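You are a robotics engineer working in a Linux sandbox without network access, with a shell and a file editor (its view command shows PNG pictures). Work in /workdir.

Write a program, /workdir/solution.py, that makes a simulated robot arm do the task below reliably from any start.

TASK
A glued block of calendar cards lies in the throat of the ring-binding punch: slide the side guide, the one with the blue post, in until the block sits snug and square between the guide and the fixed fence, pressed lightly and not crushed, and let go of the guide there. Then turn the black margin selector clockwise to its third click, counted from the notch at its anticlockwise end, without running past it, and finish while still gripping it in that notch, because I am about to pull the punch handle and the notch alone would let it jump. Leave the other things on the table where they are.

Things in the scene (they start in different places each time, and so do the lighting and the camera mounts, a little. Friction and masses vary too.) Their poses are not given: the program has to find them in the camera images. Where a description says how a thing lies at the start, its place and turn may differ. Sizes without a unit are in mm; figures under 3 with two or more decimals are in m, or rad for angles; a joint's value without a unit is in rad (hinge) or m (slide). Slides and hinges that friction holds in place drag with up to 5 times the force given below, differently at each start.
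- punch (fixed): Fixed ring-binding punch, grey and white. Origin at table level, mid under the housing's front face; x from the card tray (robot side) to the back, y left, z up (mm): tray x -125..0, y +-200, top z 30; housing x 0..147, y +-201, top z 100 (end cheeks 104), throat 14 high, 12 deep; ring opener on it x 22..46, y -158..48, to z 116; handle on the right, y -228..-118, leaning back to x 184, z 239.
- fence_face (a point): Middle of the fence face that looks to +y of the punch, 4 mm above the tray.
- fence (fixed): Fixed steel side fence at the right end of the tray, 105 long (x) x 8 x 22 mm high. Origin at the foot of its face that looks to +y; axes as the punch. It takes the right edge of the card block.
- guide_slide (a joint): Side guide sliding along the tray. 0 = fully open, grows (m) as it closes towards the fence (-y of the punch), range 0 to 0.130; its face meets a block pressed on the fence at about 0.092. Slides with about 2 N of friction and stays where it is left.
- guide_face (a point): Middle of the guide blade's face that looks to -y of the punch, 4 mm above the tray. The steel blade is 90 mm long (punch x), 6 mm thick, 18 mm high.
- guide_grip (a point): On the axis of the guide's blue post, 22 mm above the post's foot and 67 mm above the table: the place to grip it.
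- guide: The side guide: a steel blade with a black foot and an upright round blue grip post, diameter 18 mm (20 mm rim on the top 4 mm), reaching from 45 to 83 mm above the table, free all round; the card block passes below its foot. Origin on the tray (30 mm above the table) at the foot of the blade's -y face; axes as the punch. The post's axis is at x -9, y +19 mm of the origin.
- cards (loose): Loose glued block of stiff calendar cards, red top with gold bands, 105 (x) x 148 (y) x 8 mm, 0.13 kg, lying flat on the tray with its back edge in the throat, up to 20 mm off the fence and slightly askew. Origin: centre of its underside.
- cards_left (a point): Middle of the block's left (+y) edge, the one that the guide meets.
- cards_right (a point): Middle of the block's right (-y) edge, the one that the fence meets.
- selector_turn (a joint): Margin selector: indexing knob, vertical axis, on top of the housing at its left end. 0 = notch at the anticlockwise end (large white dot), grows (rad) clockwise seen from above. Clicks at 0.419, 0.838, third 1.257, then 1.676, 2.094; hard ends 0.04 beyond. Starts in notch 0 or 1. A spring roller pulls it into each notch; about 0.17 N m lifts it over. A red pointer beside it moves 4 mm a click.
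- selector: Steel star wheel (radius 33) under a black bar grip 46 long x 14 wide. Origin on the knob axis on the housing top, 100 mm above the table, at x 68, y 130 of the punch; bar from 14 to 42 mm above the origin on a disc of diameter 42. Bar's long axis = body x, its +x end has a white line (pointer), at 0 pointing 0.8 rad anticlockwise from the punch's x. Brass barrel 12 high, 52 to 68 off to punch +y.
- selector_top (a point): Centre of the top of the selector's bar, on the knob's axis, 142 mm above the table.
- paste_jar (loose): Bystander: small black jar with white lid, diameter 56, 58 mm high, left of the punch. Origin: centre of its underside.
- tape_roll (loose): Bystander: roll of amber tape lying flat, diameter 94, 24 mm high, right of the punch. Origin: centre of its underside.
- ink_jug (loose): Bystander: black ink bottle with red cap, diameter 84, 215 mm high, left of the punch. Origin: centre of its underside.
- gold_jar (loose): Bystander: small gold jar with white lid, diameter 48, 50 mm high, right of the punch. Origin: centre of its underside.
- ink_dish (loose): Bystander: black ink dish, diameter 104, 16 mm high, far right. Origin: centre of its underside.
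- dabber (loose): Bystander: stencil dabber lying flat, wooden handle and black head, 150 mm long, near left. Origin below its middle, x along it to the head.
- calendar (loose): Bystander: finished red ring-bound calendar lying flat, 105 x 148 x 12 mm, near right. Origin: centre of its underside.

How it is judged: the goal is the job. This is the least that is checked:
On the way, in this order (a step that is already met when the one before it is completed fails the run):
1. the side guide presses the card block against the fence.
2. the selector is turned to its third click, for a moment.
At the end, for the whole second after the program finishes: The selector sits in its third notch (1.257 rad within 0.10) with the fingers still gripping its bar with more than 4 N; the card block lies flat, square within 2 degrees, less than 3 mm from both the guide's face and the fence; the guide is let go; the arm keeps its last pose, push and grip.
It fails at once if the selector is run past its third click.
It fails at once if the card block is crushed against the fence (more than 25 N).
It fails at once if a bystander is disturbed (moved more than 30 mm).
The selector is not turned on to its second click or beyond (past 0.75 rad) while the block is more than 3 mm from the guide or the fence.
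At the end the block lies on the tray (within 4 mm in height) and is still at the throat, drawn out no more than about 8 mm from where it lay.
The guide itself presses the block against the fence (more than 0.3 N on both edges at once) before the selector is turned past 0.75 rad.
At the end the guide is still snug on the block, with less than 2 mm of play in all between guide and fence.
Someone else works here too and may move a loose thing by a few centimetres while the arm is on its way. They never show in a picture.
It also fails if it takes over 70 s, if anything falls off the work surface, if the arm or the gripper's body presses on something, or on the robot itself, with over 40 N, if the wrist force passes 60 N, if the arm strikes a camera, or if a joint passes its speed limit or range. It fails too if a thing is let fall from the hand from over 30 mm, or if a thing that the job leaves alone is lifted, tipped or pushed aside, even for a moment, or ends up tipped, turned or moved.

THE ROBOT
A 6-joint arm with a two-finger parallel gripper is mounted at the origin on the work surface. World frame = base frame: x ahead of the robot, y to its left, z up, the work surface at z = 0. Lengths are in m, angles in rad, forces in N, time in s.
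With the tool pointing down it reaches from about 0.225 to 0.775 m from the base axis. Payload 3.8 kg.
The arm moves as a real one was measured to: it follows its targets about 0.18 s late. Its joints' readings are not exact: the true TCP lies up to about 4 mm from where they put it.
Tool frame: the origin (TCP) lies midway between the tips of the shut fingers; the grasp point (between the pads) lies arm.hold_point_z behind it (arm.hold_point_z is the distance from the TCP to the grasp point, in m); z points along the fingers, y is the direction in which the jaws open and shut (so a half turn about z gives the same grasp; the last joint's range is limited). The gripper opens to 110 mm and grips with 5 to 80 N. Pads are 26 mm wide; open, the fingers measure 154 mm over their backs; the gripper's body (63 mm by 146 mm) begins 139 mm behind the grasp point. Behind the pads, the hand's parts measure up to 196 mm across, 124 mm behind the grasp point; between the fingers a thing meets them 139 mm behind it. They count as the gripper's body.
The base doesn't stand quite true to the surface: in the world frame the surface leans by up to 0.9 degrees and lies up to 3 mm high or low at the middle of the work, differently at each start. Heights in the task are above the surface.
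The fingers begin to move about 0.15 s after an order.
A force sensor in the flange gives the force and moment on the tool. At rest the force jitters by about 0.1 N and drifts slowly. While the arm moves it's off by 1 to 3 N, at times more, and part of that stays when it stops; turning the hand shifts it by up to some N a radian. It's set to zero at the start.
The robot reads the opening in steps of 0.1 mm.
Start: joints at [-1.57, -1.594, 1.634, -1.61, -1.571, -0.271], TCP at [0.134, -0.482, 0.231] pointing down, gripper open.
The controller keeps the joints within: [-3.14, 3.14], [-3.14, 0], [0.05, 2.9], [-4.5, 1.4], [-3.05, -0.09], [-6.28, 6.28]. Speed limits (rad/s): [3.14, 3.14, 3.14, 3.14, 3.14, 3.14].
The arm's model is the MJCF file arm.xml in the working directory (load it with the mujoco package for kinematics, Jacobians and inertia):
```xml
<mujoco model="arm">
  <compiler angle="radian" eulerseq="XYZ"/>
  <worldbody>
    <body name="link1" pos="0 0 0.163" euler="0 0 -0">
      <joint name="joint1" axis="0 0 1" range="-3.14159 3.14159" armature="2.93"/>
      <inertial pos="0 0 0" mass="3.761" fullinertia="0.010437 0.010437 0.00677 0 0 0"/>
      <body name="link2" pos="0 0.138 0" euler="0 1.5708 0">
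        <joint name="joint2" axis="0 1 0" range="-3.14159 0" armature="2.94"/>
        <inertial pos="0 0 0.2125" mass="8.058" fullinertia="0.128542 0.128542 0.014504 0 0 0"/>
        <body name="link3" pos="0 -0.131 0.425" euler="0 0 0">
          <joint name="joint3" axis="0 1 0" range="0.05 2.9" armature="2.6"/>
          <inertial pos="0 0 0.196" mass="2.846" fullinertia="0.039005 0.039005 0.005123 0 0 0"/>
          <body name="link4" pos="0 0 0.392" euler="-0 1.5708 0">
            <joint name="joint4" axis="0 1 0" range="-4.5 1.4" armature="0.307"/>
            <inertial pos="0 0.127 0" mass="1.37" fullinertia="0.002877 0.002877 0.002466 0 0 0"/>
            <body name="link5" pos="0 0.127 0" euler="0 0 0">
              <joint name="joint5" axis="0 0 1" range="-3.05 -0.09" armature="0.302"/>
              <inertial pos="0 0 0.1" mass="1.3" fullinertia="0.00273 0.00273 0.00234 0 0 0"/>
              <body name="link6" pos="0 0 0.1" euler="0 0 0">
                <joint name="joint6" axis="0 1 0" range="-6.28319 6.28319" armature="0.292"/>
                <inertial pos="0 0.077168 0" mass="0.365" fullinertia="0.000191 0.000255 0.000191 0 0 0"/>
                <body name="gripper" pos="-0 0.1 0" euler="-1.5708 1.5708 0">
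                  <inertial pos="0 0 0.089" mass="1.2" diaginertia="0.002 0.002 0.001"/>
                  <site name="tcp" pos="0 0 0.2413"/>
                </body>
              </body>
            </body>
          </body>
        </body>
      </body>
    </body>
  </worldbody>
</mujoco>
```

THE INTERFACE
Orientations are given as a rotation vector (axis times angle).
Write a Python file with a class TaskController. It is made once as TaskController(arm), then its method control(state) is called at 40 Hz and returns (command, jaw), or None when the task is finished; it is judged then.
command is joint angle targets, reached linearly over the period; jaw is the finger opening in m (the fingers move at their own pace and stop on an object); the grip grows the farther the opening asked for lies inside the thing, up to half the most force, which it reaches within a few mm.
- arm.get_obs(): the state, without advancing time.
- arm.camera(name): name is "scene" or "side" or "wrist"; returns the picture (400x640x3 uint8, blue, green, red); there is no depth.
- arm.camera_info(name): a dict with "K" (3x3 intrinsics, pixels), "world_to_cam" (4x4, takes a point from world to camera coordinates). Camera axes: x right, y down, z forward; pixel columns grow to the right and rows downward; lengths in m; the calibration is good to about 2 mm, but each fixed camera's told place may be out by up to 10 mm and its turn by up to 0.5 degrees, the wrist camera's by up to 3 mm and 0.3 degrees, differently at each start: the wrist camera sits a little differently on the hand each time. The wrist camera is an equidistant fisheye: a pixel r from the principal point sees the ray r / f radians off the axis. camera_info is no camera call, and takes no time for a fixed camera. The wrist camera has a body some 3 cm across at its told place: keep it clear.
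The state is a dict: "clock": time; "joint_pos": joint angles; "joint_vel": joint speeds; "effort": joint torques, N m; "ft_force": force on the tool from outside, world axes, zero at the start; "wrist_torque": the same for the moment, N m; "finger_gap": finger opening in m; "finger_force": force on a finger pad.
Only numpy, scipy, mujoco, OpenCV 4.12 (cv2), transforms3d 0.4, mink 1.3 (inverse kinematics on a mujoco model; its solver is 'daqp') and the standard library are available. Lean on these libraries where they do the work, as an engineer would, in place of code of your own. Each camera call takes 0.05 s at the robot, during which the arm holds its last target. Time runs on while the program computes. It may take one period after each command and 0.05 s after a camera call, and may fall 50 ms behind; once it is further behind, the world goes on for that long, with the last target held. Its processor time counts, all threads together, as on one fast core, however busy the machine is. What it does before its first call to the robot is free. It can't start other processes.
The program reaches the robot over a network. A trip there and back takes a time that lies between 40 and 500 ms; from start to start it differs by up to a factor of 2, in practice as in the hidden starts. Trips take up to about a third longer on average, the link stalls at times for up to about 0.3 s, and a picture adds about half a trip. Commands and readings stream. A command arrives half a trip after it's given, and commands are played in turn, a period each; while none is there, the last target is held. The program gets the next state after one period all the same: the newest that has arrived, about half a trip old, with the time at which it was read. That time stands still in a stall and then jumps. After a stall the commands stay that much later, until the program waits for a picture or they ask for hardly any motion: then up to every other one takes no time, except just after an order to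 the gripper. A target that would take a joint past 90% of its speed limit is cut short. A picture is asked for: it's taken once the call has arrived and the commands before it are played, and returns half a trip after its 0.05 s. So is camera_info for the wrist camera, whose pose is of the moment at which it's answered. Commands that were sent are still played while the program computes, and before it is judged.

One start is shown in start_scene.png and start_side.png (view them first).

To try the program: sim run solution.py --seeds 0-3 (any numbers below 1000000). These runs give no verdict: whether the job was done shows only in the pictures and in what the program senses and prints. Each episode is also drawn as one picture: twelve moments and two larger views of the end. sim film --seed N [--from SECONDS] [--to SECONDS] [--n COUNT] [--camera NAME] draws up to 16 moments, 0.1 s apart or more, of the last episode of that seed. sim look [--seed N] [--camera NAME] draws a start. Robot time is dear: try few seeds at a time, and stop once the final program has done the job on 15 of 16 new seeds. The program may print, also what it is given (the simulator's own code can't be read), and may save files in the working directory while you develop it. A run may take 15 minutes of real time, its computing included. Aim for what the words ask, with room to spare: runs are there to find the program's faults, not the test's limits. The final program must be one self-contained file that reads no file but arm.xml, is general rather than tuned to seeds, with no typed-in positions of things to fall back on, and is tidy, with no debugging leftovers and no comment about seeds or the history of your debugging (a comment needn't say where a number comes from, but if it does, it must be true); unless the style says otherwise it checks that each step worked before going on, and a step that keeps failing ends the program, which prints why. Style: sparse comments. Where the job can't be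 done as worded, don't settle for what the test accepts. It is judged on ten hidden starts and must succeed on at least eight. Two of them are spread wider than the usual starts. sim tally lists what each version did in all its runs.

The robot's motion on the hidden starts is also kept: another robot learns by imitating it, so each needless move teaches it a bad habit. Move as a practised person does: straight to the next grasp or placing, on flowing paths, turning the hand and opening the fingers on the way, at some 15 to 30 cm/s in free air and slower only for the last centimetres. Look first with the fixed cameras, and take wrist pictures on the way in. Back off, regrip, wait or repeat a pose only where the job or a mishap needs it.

View /workdir/start_scene.png

View /workdir/start_side.png

```bash
cd /workdir; ls -la; cat arm.xml; sim --help; nproc; python -V
```

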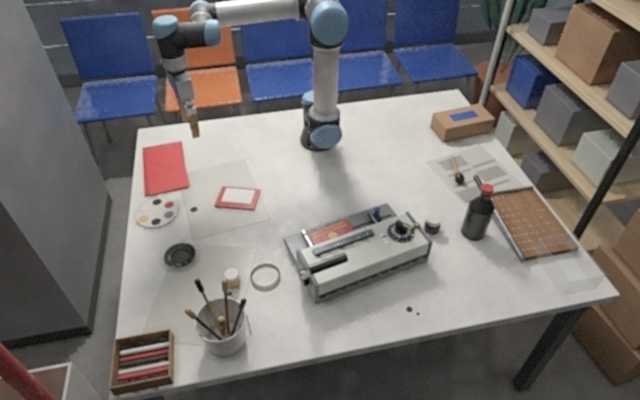

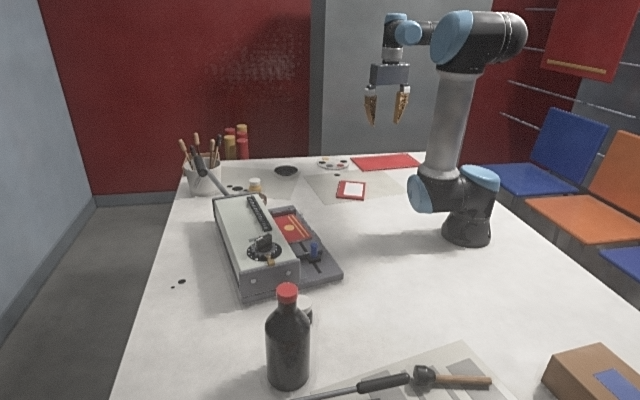

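```text
total 700
drwxr-xr-x  3 agent agent   4096 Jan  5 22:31 .
drwxr-xr-x 23 root  root    4096 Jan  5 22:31 ..
-rw-r--r--  1 agent agent   1907 Jan  1  1970 arm.xml
drwxr-xr-x  2 agent agent   4096 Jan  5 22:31 pics
-rw-r--r--  1 agent agent 344820 Jan  1  1970 start_scene.png
-rw-r--r--  1 agent agent 351459 Jan  1  1970 start_side.png
<mujoco model="arm">
  <compiler angle="radian" eulerseq="XYZ"/>
  <worldbody>
    <body name="link1" pos="0 0 0.163" euler="0 0 -0">
      <joint name="joint1" axis="0 0 1" range="-3.14159 3.14159" armature="2.93"/>
      <inertial pos="0 0 0" mass="3.761" fullinertia="0.010437 0.010437 0.00677 0 0 0"/>
      <body name="link2" pos="0 0.138 0" euler="0 1.5708 0">
        <joint name="joint2" axis="0 1 0" range="-3.14159 0" armature="2.94"/>
        <inertial pos="0 0 0.2125" mass="8.058" fullinertia="0.128542 0.128542 0.014504 0 0 0"/>
        <body name="link3" pos="0 -0.131 0.425" euler="0 0 0">
          <joint name="joint3" axis="0 1 0" range="0.05 2.9" armature="2.6"/>
          <inertial pos="0 0 0.196" mass="2.846" fullinertia="0.039005 0.039005 0.005123 0 0 0"/>
          <body name="link4" pos="0 0 0.392" euler="-0 1.5708 0">
            <joint name="joint4" axis="0 1 0" range="-4.5 1.4" armature="0.307"/>
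            <inertial pos="0 0.127 0" mass="1.37" fullinertia="0.002877 0.002877 0.002466 0 0 0"/>
            <body name="link5" pos="0 0.127 0" euler="0 0 0">
              <joint name="joint5" axis="0 0 1" range="-3.05 -0.09" armature="0.302"/>
              <inertial pos="0 0 0.1" mass="1.3" fullinertia="0.00273 0.00273 0.00234 0 0 0"/>
              <body name="link6" pos="0 0 0.1" euler="0 0 0">
                <joint name="joint6" axis="0 1 0" range="-6.28319 6.28319" armature="0.292"/>
                <inertial pos="0 0.077168 0" mass="0.365" fullinertia="0.000191 0.000255 0.000191 0 0 0"/>
                <body name="gripper" pos="-0 0.1 0" euler="-1.5708 1.5708 0">
                  <inertial pos="0 0 0.089" mass="1.2" diaginertia="0.002 0.002 0.001"/>
                  <site name="tcp" pos="0 0 0.2413"/>
                </body>
              </body>
            </body>
          </body>
        </body>
      </body>
    </body>
  </worldbody>
</mujoco>usage: sim [-h] {run,look,film,tally} ...

positional arguments:
  {run,look,film,tally}

options:
  -h, --help            show this help message and exit
4
Python 3.13.15
```

```bash
cd /workdir; for c in run look film tally; do sim $c --help; done; ls pics; python -c "
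import cv2
for n in ['scene','side']:
    im=cv2.imread(f'start_{n}.png')
    c=im[180:320,260:460] if n=='scene' else im[140:320,160:380]
    cv2.imwrite(f'/tmp/{n}.png',cv2.resize(c,None,fx=5,fy=5,interpolation=cv2.INTER_CUBIC))
"
```

View /tmp/scene.png

View /tmp/side.png

```text
usage: sim run [-h] [--seeds SEEDS] [--film] program

positional arguments:
  program

options:
  -h, --help     show this help message and exit
  --seeds SEEDS
  --film
usage: sim look [-h] [--seed SEED] [--camera CAMERA]

options:
  -h, --help       show this help message and exit
  --seed SEED
  --camera CAMERA
usage: sim film [-h] [--seed SEED] [--from START] [--to STOP] [--n N]
                [--camera CAMERA]

options:
  -h, --help       show this help message and exit
  --seed SEED
  --from START
  --to STOP
  --n N
  --camera CAMERA
usage: sim tally [-h] [program]

positional arguments:
  program

options:
  -h, --help  show this help message and exit
```

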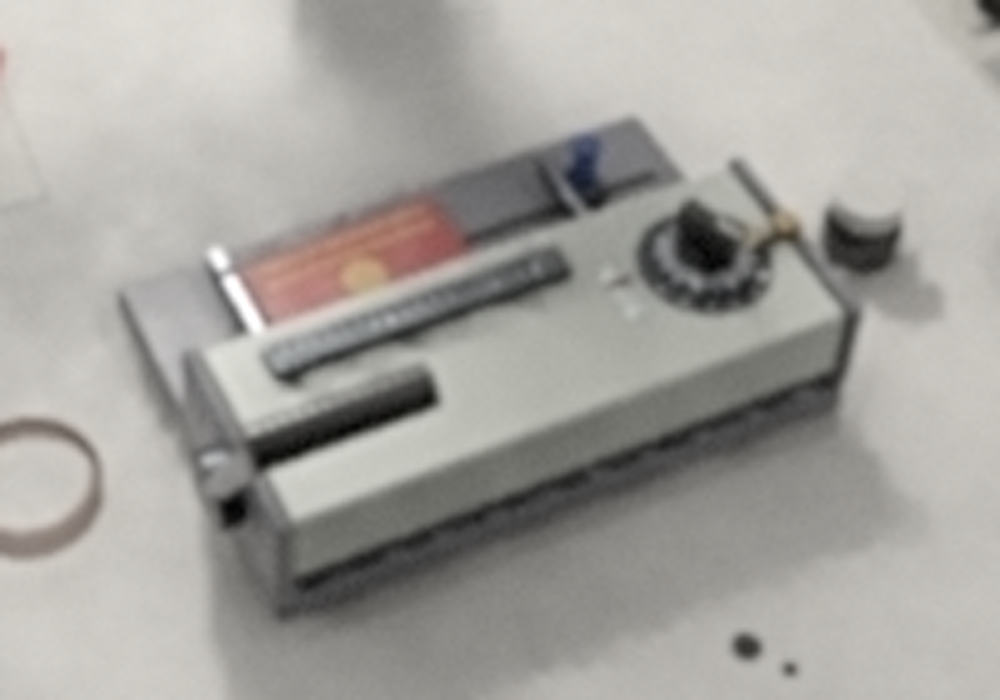

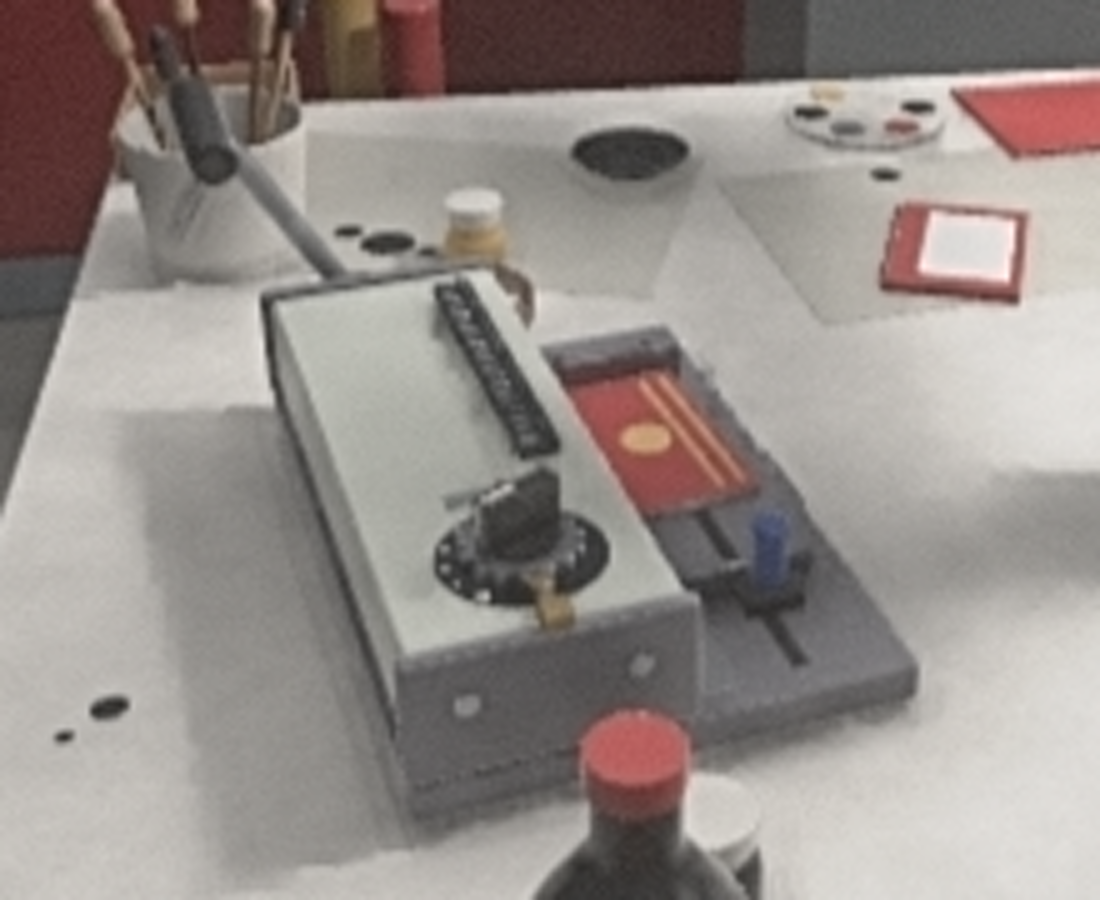

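```bash
cd /workdir; mkdir -p data; cat > probe0.py <<'E'
import numpy as np, pickle, time, os
class TaskController:
    def __init__(s, arm):
        s.arm=arm
    def control(s, st):
        a=s.arm; d={'st':st}
        for n in ['scene','side','wrist']:
            d[n]=(a.camera(n),a.camera_info(n)); print(n,a.get_obs()['clock'])
        k=len(os.listdir('data'))
        name='data/look_%.5f.pkl'%d['scene'][1]['world_to_cam'][0][3]
        pickle.dump(d,open(name,'wb'))
        print(name, a.hold_point_z,[x for x in dir(a) if x[0]!='_'])
        if k<1: print(st,[d[n][1] for n in ['scene','side','wrist']])
        return None
E
time sim run probe0.py --seeds 0-11; ls data pics
```

```text
seed 0: ran (1.72 s)
  peaks (forces smoothed over 0.04 s; joint_speed as a share of its limit): {'wrist_N': 0.02, 'joint_speed': 0.0}
  printed:
    scene 0.1
    side 0.2083
    wrist 0.4
    data/look_-0.02336.pkl 0.0189 ['Unreachable', 'camera', 'camera_info', 'get_obs', 'hold_point_z']
seed 1: ran (1.84 s)
  peaks (forces smoothed over 0.04 s; joint_speed as a share of its limit): {'wrist_N': 0.03, 'joint_speed': 0.0}
  printed:
    scene 0.125
    side 0.275
    wrist 0.5083
    data/look_-0.04037.pkl 0.0189 ['Unreachable', 'camera', 'camera_info', 'get_obs', 'hold_point_z']
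seed 2: ran (1.67 s)
  peaks (forces smoothed over 0.04 s; joint_speed as a share of its limit): {'wrist_N': 0.03, 'joint_speed': 0.0}
  printed:
    scene 0.0833
    side 0.2083
    wrist 0.3583
    data/look_-0.01337.pkl 0.0189 ['Unreachable', 'camera', 'camera_info', 'get_obs', 'hold_point_z']
seed 3: ran (1.76 s)
  peaks (forces smoothed over 0.04 s; joint_speed as a share of its limit): {'wrist_N': 0.02, 'joint_speed': 0.0}
  printed:
    scene 0.1083
    side 0.2417
    wrist 0.4333
    data/look_-0.00543.pkl 0.0189 ['Unreachable', 'camera', 'camera_info', 'get_obs', 'hold_point_z']
    {'clock': 0.0, 'joint_pos': array([-1.570296, -1.594296,  1.6338  , -1.610304, -1.570788, -0.271296]), 'joint_vel': array([-0.00116724,  0.00117039,  0.00019177,  0.00151882, -0.00011463,
           -0.0013422 ]), 'effort': array([-4.15952757e-01, -2.33788901e+01, -2.45703875e+01, -2.81121579e+00,
           -3.15774673e-02, -4.45517121e-03]), 'ft_force': array([0., 0., 0.]), 'wrist_torque': array([-0.00860393,  0.00134761,  0.006559  ]), 'finger_force': 0.0, 'finger_gap': 0.11055899999999999} [{'K': array([[466.15157405,   0.        , 323.06820696],
           [  0.        , 466.15157405, 195.93483667],
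           [  0.        ,   0.        ,   1.        ]]), 'world_to_cam': array([[ 2.08000290e-01,  9.78128388e-01,  8.57601804e-04,
            -5.43343523e-03],
           [ 7.10989162e-01, -1.50590532e-01, -6.86889295e-01,
            -2.96378782e-01],
           [-6.71736772e-01,  1.43482918e-01, -7.26761558e-01,
             1.95781455e+00],
           [ 0.00000000e+00,  0.00000000e+00,  0.00000000e+00,
             1.00000000e+00]])}, {'K': array([[375.60086444,   0.        , 314.44338295],
           [  0.        , 375.60086444, 198.83333216],
           [  0.        ,   0.        ,   1.        ]]), 'world_to_cam': array([[-0.98103748,  0.19364525, -0.00818428,  0.47496727],
           [ 0.0948419 ,  0.44280168, -0.89158942,  0.10950385],
           [-0.16902805, -0.87545885, -0.45277072,  1.20944957],
           [ 0.        ,  0.        ,  0.        ,  1.        ]])}, {'K': array([[309.70691629,   0.        , 317.38472802],
           [  0.        , 309.70691629, 199.05178685],
           [  0.        ,   0.        ,   1.        ]]), 'world_to_cam': array([[-9.63301790e-01, -2.68420603e-01, -2.02161756e-04,
            -7.43832365e-03],
           [-2.60799490e-01,  9.35772583e-01,  2.37304232e-01,
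             4.54237894e-01],
           [-6.35081677e-02,  2.28648315e-01, -9.71435361e-01,
             5.75755076e-01],
           [ 0.00000000e+00,  0.00000000e+00,  0.00000000e+00,
             1.00000000e+00]])}]
seed 4: ran (1.69 s)
  peaks (forces smoothed over 0.04 s; joint_speed as a share of its limit): {'wrist_N': 0.04, 'joint_speed': 0.0}
  printed:
    scene 0.1
    side 0.2167
    wrist 0.375
    data/look_-0.02948.pkl 0.0189 ['Unreachable', 'camera', 'camera_info', 'get_obs', 'hold_point_z']
seed 5: ran (1.69 s)
  peaks (forces smoothed over 0.04 s; joint_speed as a share of its limit): {'wrist_N': 0.04, 'joint_speed': 0.0}
  printed:
    scene 0.1
    side 0.2167
    wrist 0.375
    data/look_-0.00586.pkl 0.0189 ['Unreachable', 'camera', 'camera_info', 'get_obs', 'hold_point_z']
seed 6: ran (1.79 s)
  peaks (forces smoothed over 0.04 s; joint_speed as a share of its limit): {'wrist_N': 0.03, 'joint_speed': 0.0}
  printed:
    scene 0.1083
    side 0.25
    wrist 0.4583
    data/look_-0.03059.pkl 0.0189 ['Unreachable', 'camera', 'camera_info', 'get_obs', 'hold_point_z']
seed 7: ran (1.67 s)
  peaks (forces smoothed over 0.04 s; joint_speed as a share of its limit): {'wrist_N': 0.02, 'joint_speed': 0.0}
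  printed:
    scene 0.0917
    side 0.2083
    wrist 0.3583
    data/look_-0.02377.pkl 0.0189 ['Unreachable', 'camera', 'camera_info', 'get_obs', 'hold_point_z']
seed 8: ran (1.68 s)
  peaks (forces smoothed over 0.04 s; joint_speed as a share of its limit): {'wrist_N': 0.03, 'joint_speed': 0.0}
  printed:
    scene 0.1
    side 0.2
    wrist 0.3667
    data/look_0.00094.pkl 0.0189 ['Unreachable', 'camera', 'camera_info', 'get_obs', 'hold_point_z']
seed 9: ran (1.68 s)
  peaks (forces smoothed over 0.04 s; joint_speed as a share of its limit): {'wrist_N': 0.03, 'joint_speed': 0.0}
  printed:
    scene 0.1
    side 0.2083
    wrist 0.3667
    data/look_-0.03641.pkl 0.0189 ['Unreachable', 'camera', 'camera_info', 'get_obs', 'hold_point_z']
seed 10: ran (1.72 s)
  peaks (forces smoothed over 0.04 s; joint_speed as a share of its limit): {'wrist_N': 0.03, 'joint_speed': 0.0}
  printed:
    scene 0.1
    side 0.2167
    wrist 0.4
    data/look_-0.04420.pkl 0.0189 ['Unreachable', 'camera', 'camera_info', 'get_obs', 'hold_point_z']
seed 11: ran (1.68 s)
  peaks (forces smoothed over 0.04 s; joint_speed as a share of its limit): {'wrist_N': 0.02, 'joint_speed': 0.0}
  printed:
    scene 0.1
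    side 0.2
    wrist 0.3667
    data/look_0.00131.pkl 0.0189 ['Unreachable', 'camera', 'camera_info', 'get_obs', 'hold_point_z']
12 run
data:
look_-0.00543.pkl
look_-0.00586.pkl
look_-0.01337.pkl
look_-0.02336.pkl
look_-0.02377.pkl
look_-0.02948.pkl
look_-0.03059.pkl
look_-0.03641.pkl
look_-0.04037.pkl
look_-0.04420.pkl
look_0.00094.pkl
look_0.00131.pkl

pics:

real	0m13.779s
user	0m0.023s
sys	0m0.005s
```

```bash
cd /workdir; i=0; for v in -0.02336 -0.04037 -0.01337 -0.00543 -0.02948 -0.00586 -0.03059 -0.02377 0.00094 -0.03641 -0.04420 0.00131; do mv data/look_$v.pkl data/s$i.pkl; i=$((i+1)); done
python -c "
import pickle,cv2,numpy as np
D=[pickle.load(open(f'data/s{i}.pkl','rb')) for i in range(12)]
for n in ['scene','side']:
    cv2.imwrite(f'/tmp/{n}.png',np.vstack([np.hstack([D[r*3+c][n][0] for c in range(3)]) for r in range(4)]))
cv2.imwrite('/tmp/w.png',D[0]['wrist'][0])
import mujoco
m=mujoco.MjModel.from_xml_path('arm.xml');d=mujoco.MjData(m)
np.set_printoptions(precision=4,suppress=True)
for x in D:
  d.qpos[:]=x['st']['joint_pos'];mujoco.mj_kinematics(m,d)
  T=np.eye(4);T[:3,:3]=d.site_xmat[0].reshape(3,3);T[:3,3]=d.site_xpos[0]
  C=np.linalg.inv(T)@np.linalg.inv(x['wrist'][1]['world_to_cam'])
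  print(C[:3,3],C[:3,2],[np.linalg.inv(x[n][1]['world_to_cam'])[:3,3] for n in ['scene','side']],x['wrist'][1]['K'][0,0])
print(T,C)
"
```

View /tmp/scene.png

View /tmp/side.png

View /tmp/w.png

```text
[-0.0779 -0.0076 -0.2204] [0.2373 0.0002 0.9714] [array([ 1.5268, -0.3201,  1.2239]), array([0.6903, 0.888 , 0.6524])] 309.70691628693146
[-0.0779 -0.0076 -0.2204] [0.2373 0.0002 0.9714] [array([ 1.5456, -0.3291,  1.1681]), array([0.698 , 0.9079, 0.6529])] 309.70691628693146
[-0.0779 -0.0076 -0.2204] [0.2373 0.0002 0.9714] [array([ 1.5413, -0.313 ,  1.2052]), array([0.6854, 0.9067, 0.6894])] 309.70691628693146
[-0.0779 -0.0076 -0.2204] [0.2373 0.0002 0.9714] [array([ 1.527 , -0.3202,  1.2193]), array([0.66  , 0.9184, 0.6491])] 309.70691628693146
[-0.0779 -0.0076 -0.2204] [0.2373 0.0002 0.9714] [array([ 1.5528, -0.2879,  1.2039]), array([0.7112, 0.8806, 0.6696])] 309.70691628693146
[-0.0779 -0.0076 -0.2204] [0.2373 0.0002 0.9714] [array([ 1.5351, -0.3351,  1.2034]), array([0.6709, 0.895 , 0.676 ])] 309.70691628693146
[-0.0779 -0.0076 -0.2204] [0.2373 0.0002 0.9714] [array([ 1.5421, -0.3154,  1.2059]), array([0.6957, 0.8961, 0.6607])] 309.70691628693146
[-0.0779 -0.0076 -0.2204] [0.2373 0.0002 0.9714] [array([ 1.5113, -0.3381,  1.1876]), array([0.666 , 0.8832, 0.6792])] 309.70691628693146
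[-0.0779 -0.0076 -0.2204] [0.2373 0.0002 0.9714] [array([ 1.5683, -0.3068,  1.1757]), array([0.7072, 0.8938, 0.6804])] 309.70691628693146
[-0.0779 -0.0076 -0.2204] [0.2373 0.0002 0.9714] [array([ 1.5436, -0.2943,  1.1839]), array([0.7092, 0.9148, 0.6546])] 309.70691628693146
[-0.0779 -0.0076 -0.2204] [0.2373 0.0002 0.9714] [array([ 1.5419, -0.3081,  1.1959]), array([0.7139, 0.9119, 0.6881])] 309.70691628693146
[-0.0779 -0.0076 -0.2204] [0.2373 0.0002 0.9714] [array([ 1.5135, -0.2864,  1.2098]), array([0.6944, 0.8944, 0.6824])] 309.70691628693146
[[-0.2685  0.9633 -0.      0.1342]
 [ 0.9633  0.2685 -0.     -0.4816]
 [-0.     -0.     -1.      0.2311]
 [ 0.      0.      0.      1.    ]] [[ 0.      0.9714  0.2373 -0.0779]
 [-1.     -0.      0.0002 -0.0076]
 [ 0.0002 -0.2373  0.9714 -0.2204]
 [ 0.      0.      0.      1.    ]]
```

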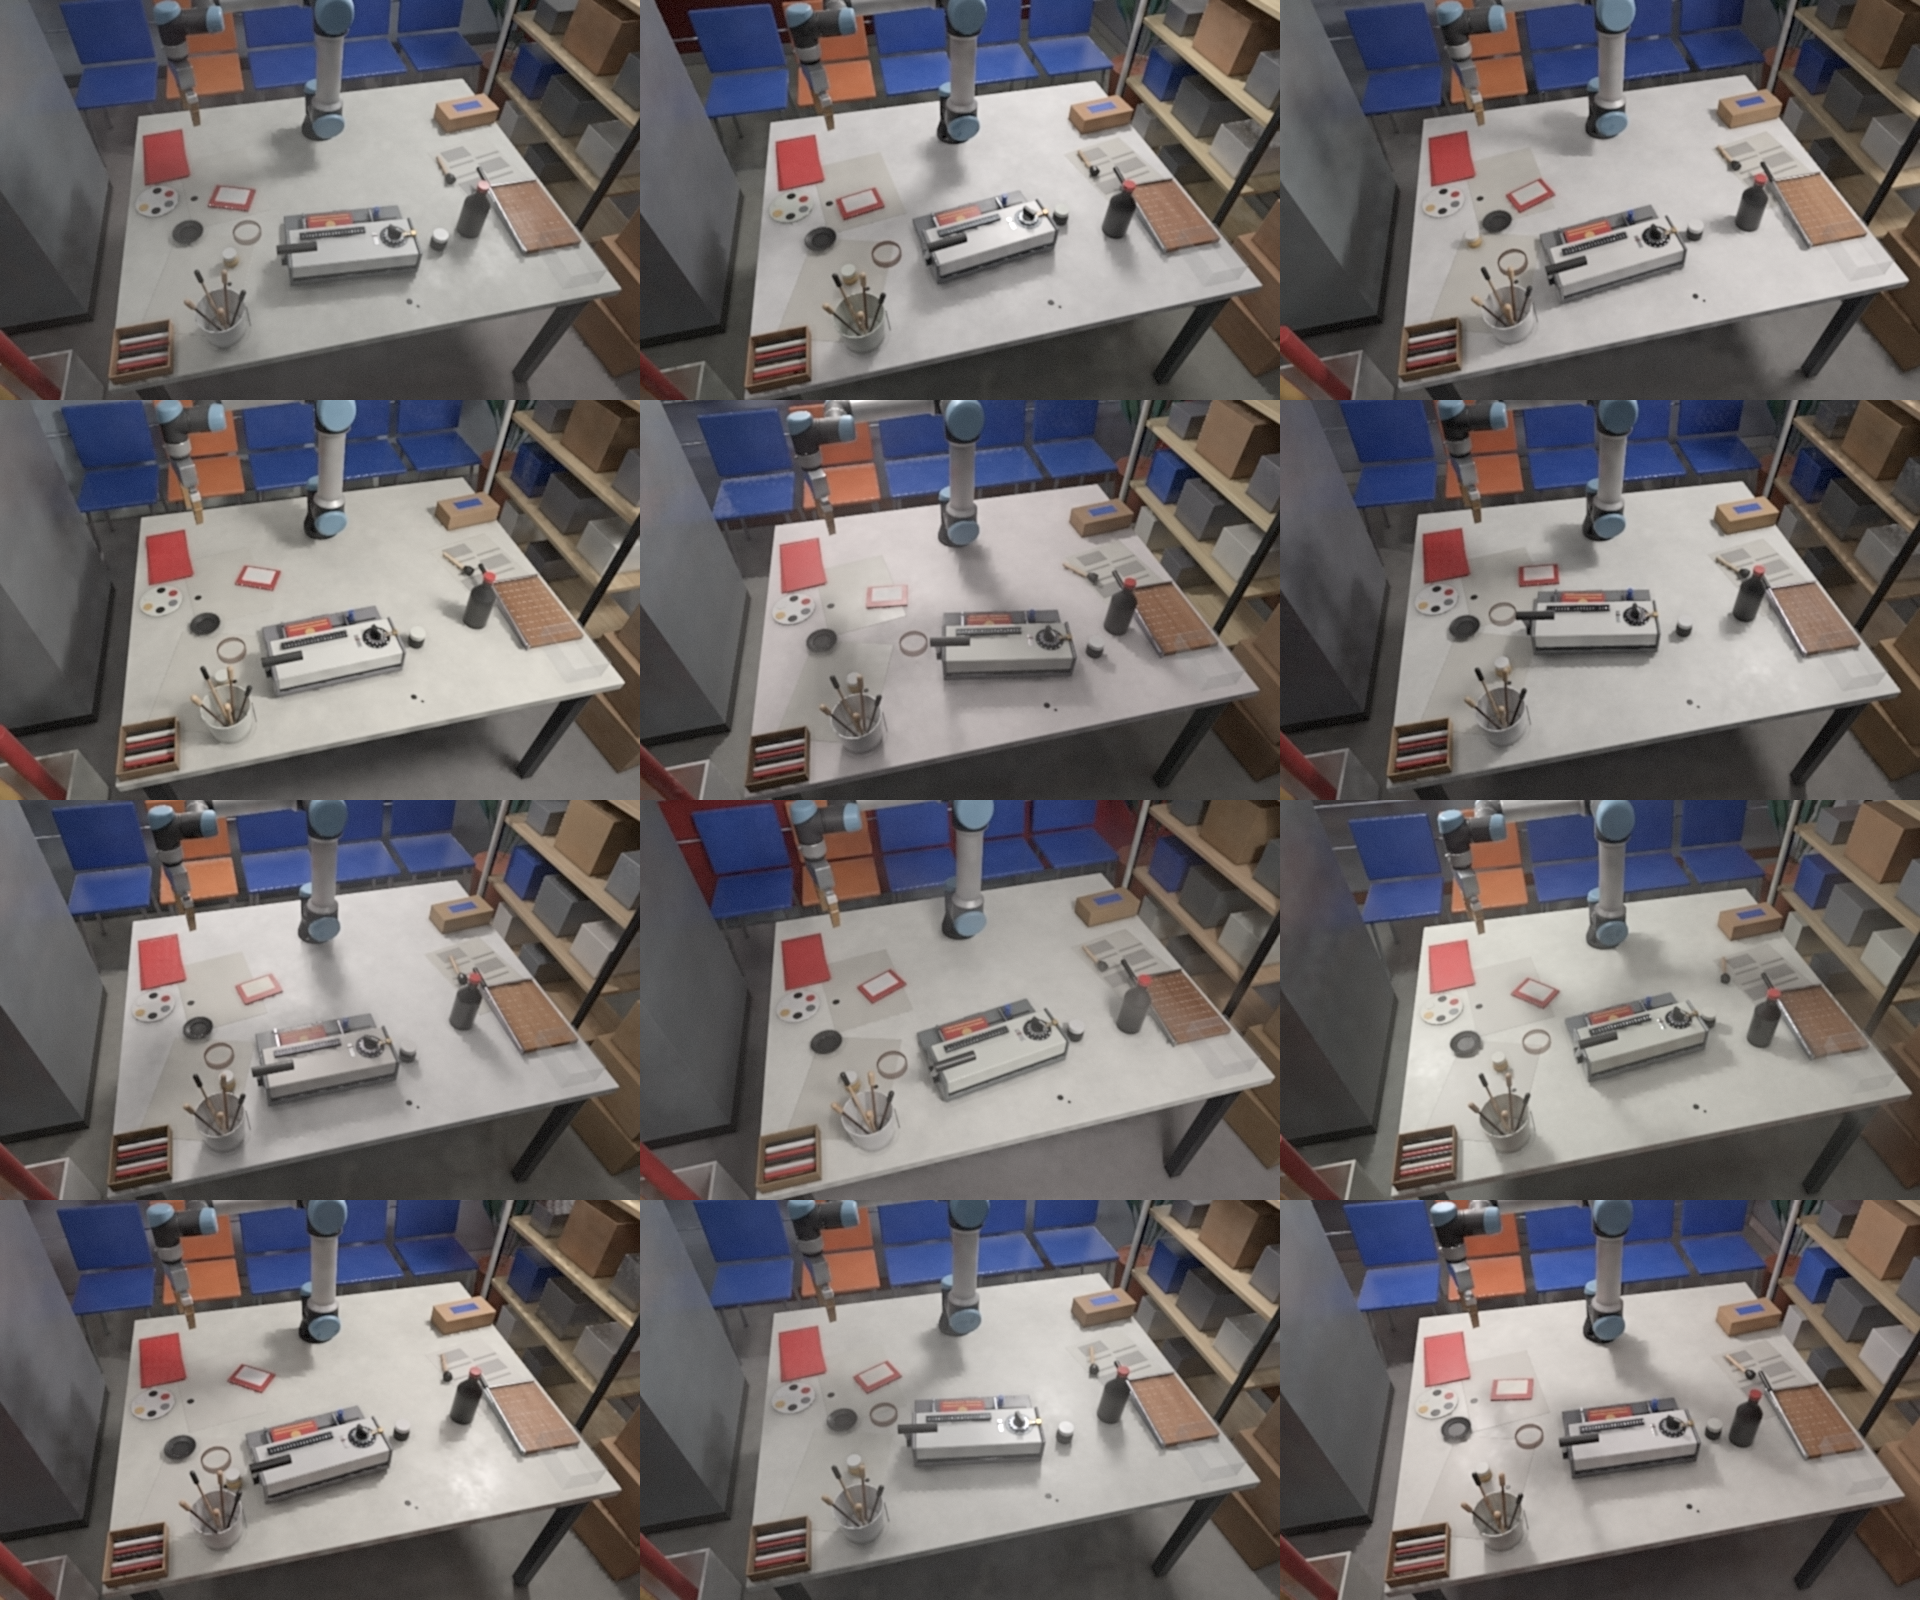

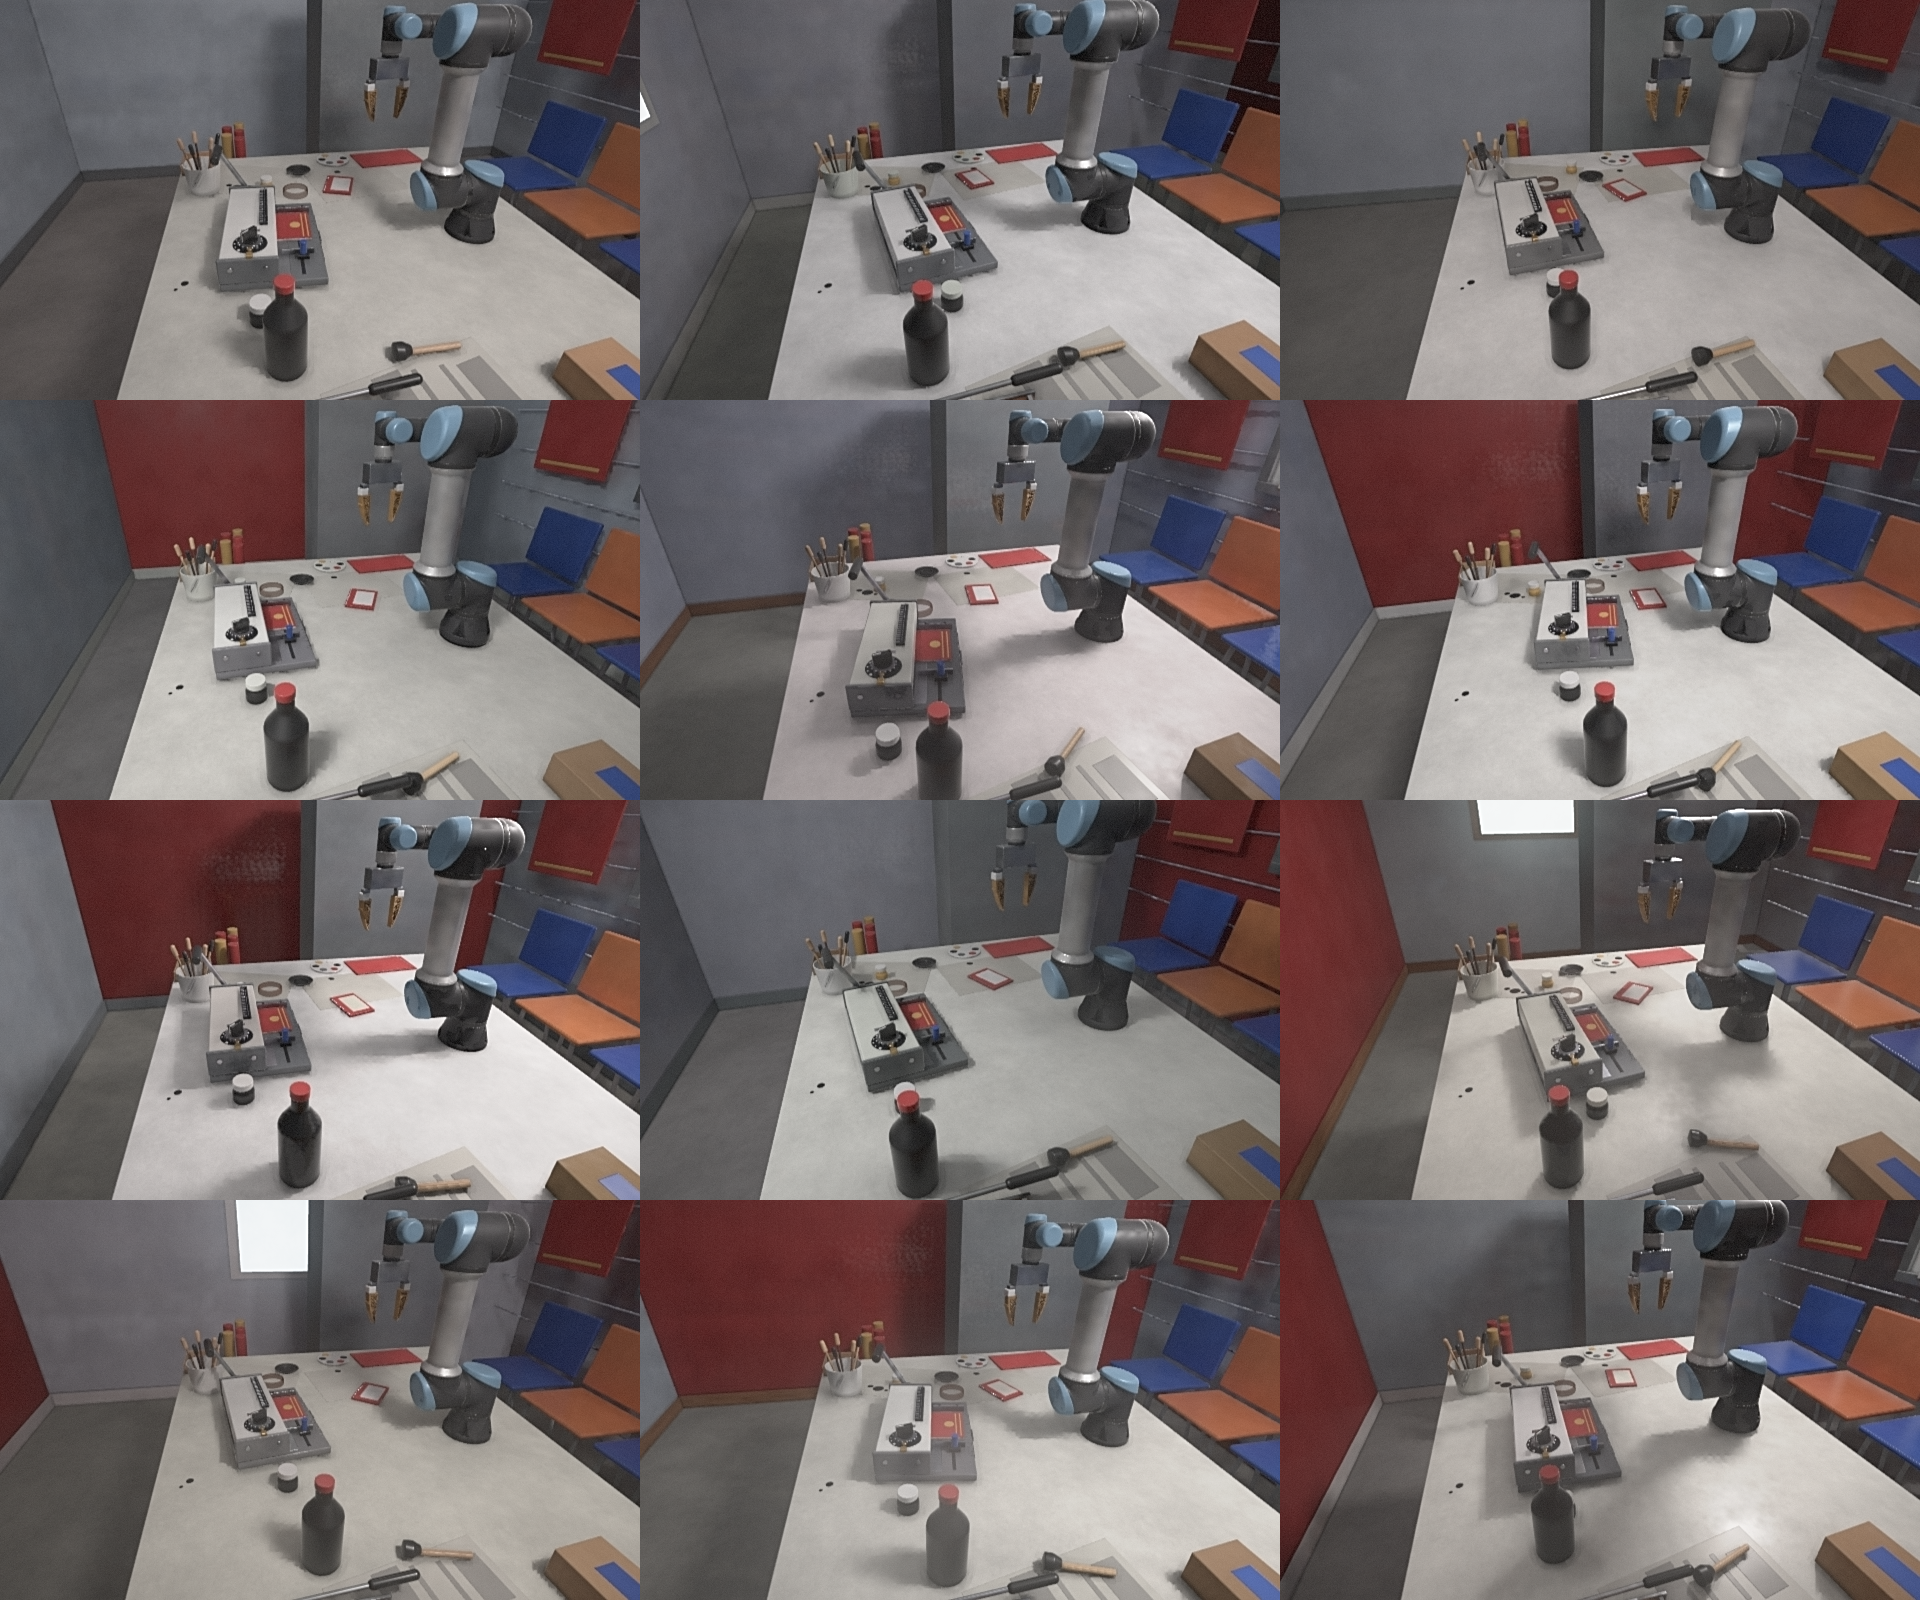

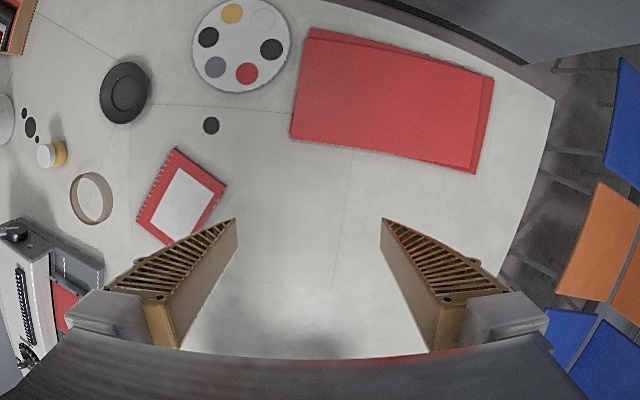

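```bash
cd /workdir; cat > coarse.py <<'E'
import numpy as np, cv2
def rot_z(a):
    c,s=np.cos(a),np.sin(a); return np.array([[c,-s,0],[s,c,0],[0,0,1.]])
def locate(views):
    cell,n=0.005,220
    def grid(x0,x1,y0,y1):
        return np.meshgrid(np.arange(x0,x1+1e-6,cell),np.arange(y0,y1+1e-6,cell))
    x,y=grid(0.005,0.14,-0.195,0.195)
    top=np.ones(x.shape,np.float32)
    top[(np.hypot(x-0.068,y-0.13)<0.044)|((abs(x-0.034)<0.013)&(abs(y+0.055)<0.103))]=0
    x,y=grid(-0.135,0.0,-0.195,0.195)
    tray=((x>-0.095)&(abs(y+0.046)<0.074)).astype(np.float32)
    layers=[]
    for im,info in views:
        f=cv2.GaussianBlur(im,(0,0),0.8).astype(np.float32)
        P=info['K']@info['world_to_cam'][:3]
        red=np.clip(f[...,2]-f[...,0]-15,0,30)+0.01*f[...,1]
        layers+=[(f[...,1].copy(),P,cv2.GaussianBlur(top,(0,0),1),(0.005,-0.195,0.105),1),(red,P,cv2.GaussianBlur(tray,(0,0),1.5),(-0.135,-0.195,0.038),.5)]
    best=(-9,)
    for yaw in np.radians(np.arange(-60,61,3)):
        R=rot_z(yaw); corner=np.array([0.5,0,0])-R@[n*cell/2,n*cell/2,0]
        s=0
        for f,P,t,o,w in layers:
            H=P@np.vstack([np.c_[R[:,:2]*cell,corner+R@o],[0,0,1]])
            g=cv2.warpPerspective(f,H,(n,n),flags=cv2.INTER_LINEAR|cv2.WARP_INVERSE_MAP,borderMode=cv2.BORDER_REPLICATE)
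            s=s+w*cv2.matchTemplate(g,t,cv2.TM_CCOEFF_NORMED)/3
        _,v,_,(i,j)=cv2.minMaxLoc(s)
        if v>best[0]: best=(v,corner+R@[i*cell,j*cell,0],yaw)
    return best
if __name__=='__main__':
    import pickle,time
    cv2.setNumThreads(1)
    T=[]
    for i in range(12):
        d=pickle.load(open(f'data/s{i}.pkl','rb'));t=time.time()
        v,p,yaw=locate([d['scene'],d['side']]);print(i,round(v,2),p.round(3),np.degrees(yaw).round(),time.time()-t)
        row=[]
        for nme in ['scene','side']:
            im,info=d[nme];P=info['K']@info['world_to_cam'][:3]
            q=(np.array([[0,-.2,.1],[.147,-.2,.1],[.147,.2,.1],[0,.2,.1]])@rot_z(yaw).T+p)@P[:,:3].T+P[:,3];q=q[:,:2]/q[:,2:]
            im=im.copy();cv2.polylines(im,[q.round().astype(int)],1,(0,255,0));c=q.mean(0).astype(int)
            row.append(im[c[1]-80:c[1]+80,c[0]-110:c[0]+110])
        T.append(np.hstack(row))
    cv2.imwrite('/tmp/a.png',np.vstack([np.hstack(T[r*3:r*3+3]) for r in range(4)]))
E
python coarse.py
```

View /tmp/a.png

```text
0 0.63 [ 0.603 -0.021  0.   ] -6.0 0.13442683219909668
1 0.57 [ 0.563 -0.029  0.   ] 6.0 0.13097119331359863
2 0.69 [ 0.641 -0.101  0.   ] 6.0 0.12036466598510742
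3 0.74 [ 0.626 -0.114  0.   ] 3.0 0.11848950386047363
4 0.69 [0.603 0.044 0.   ] -9.0 0.12527751922607422
5 0.72 [ 0.492 -0.115  0.   ] -9.0 0.12269139289855957
6 0.69 [ 0.64 -0.11  0.  ] 0.0 0.12009835243225098
7 0.65 [ 0.625 -0.051  0.   ] 9.0 0.12520122528076172
8 0.56 [ 0.543 -0.026  0.   ] 6.0 0.1267261505126953
9 0.6 [ 0.617 -0.113  0.   ] 6.0 0.12612152099609375
10 0.63 [ 0.57  -0.036  0.   ] -9.0 0.1268618106842041
11 0.65 [ 0.569 -0.024  0.   ] -3.0 0.12462806701660156
```

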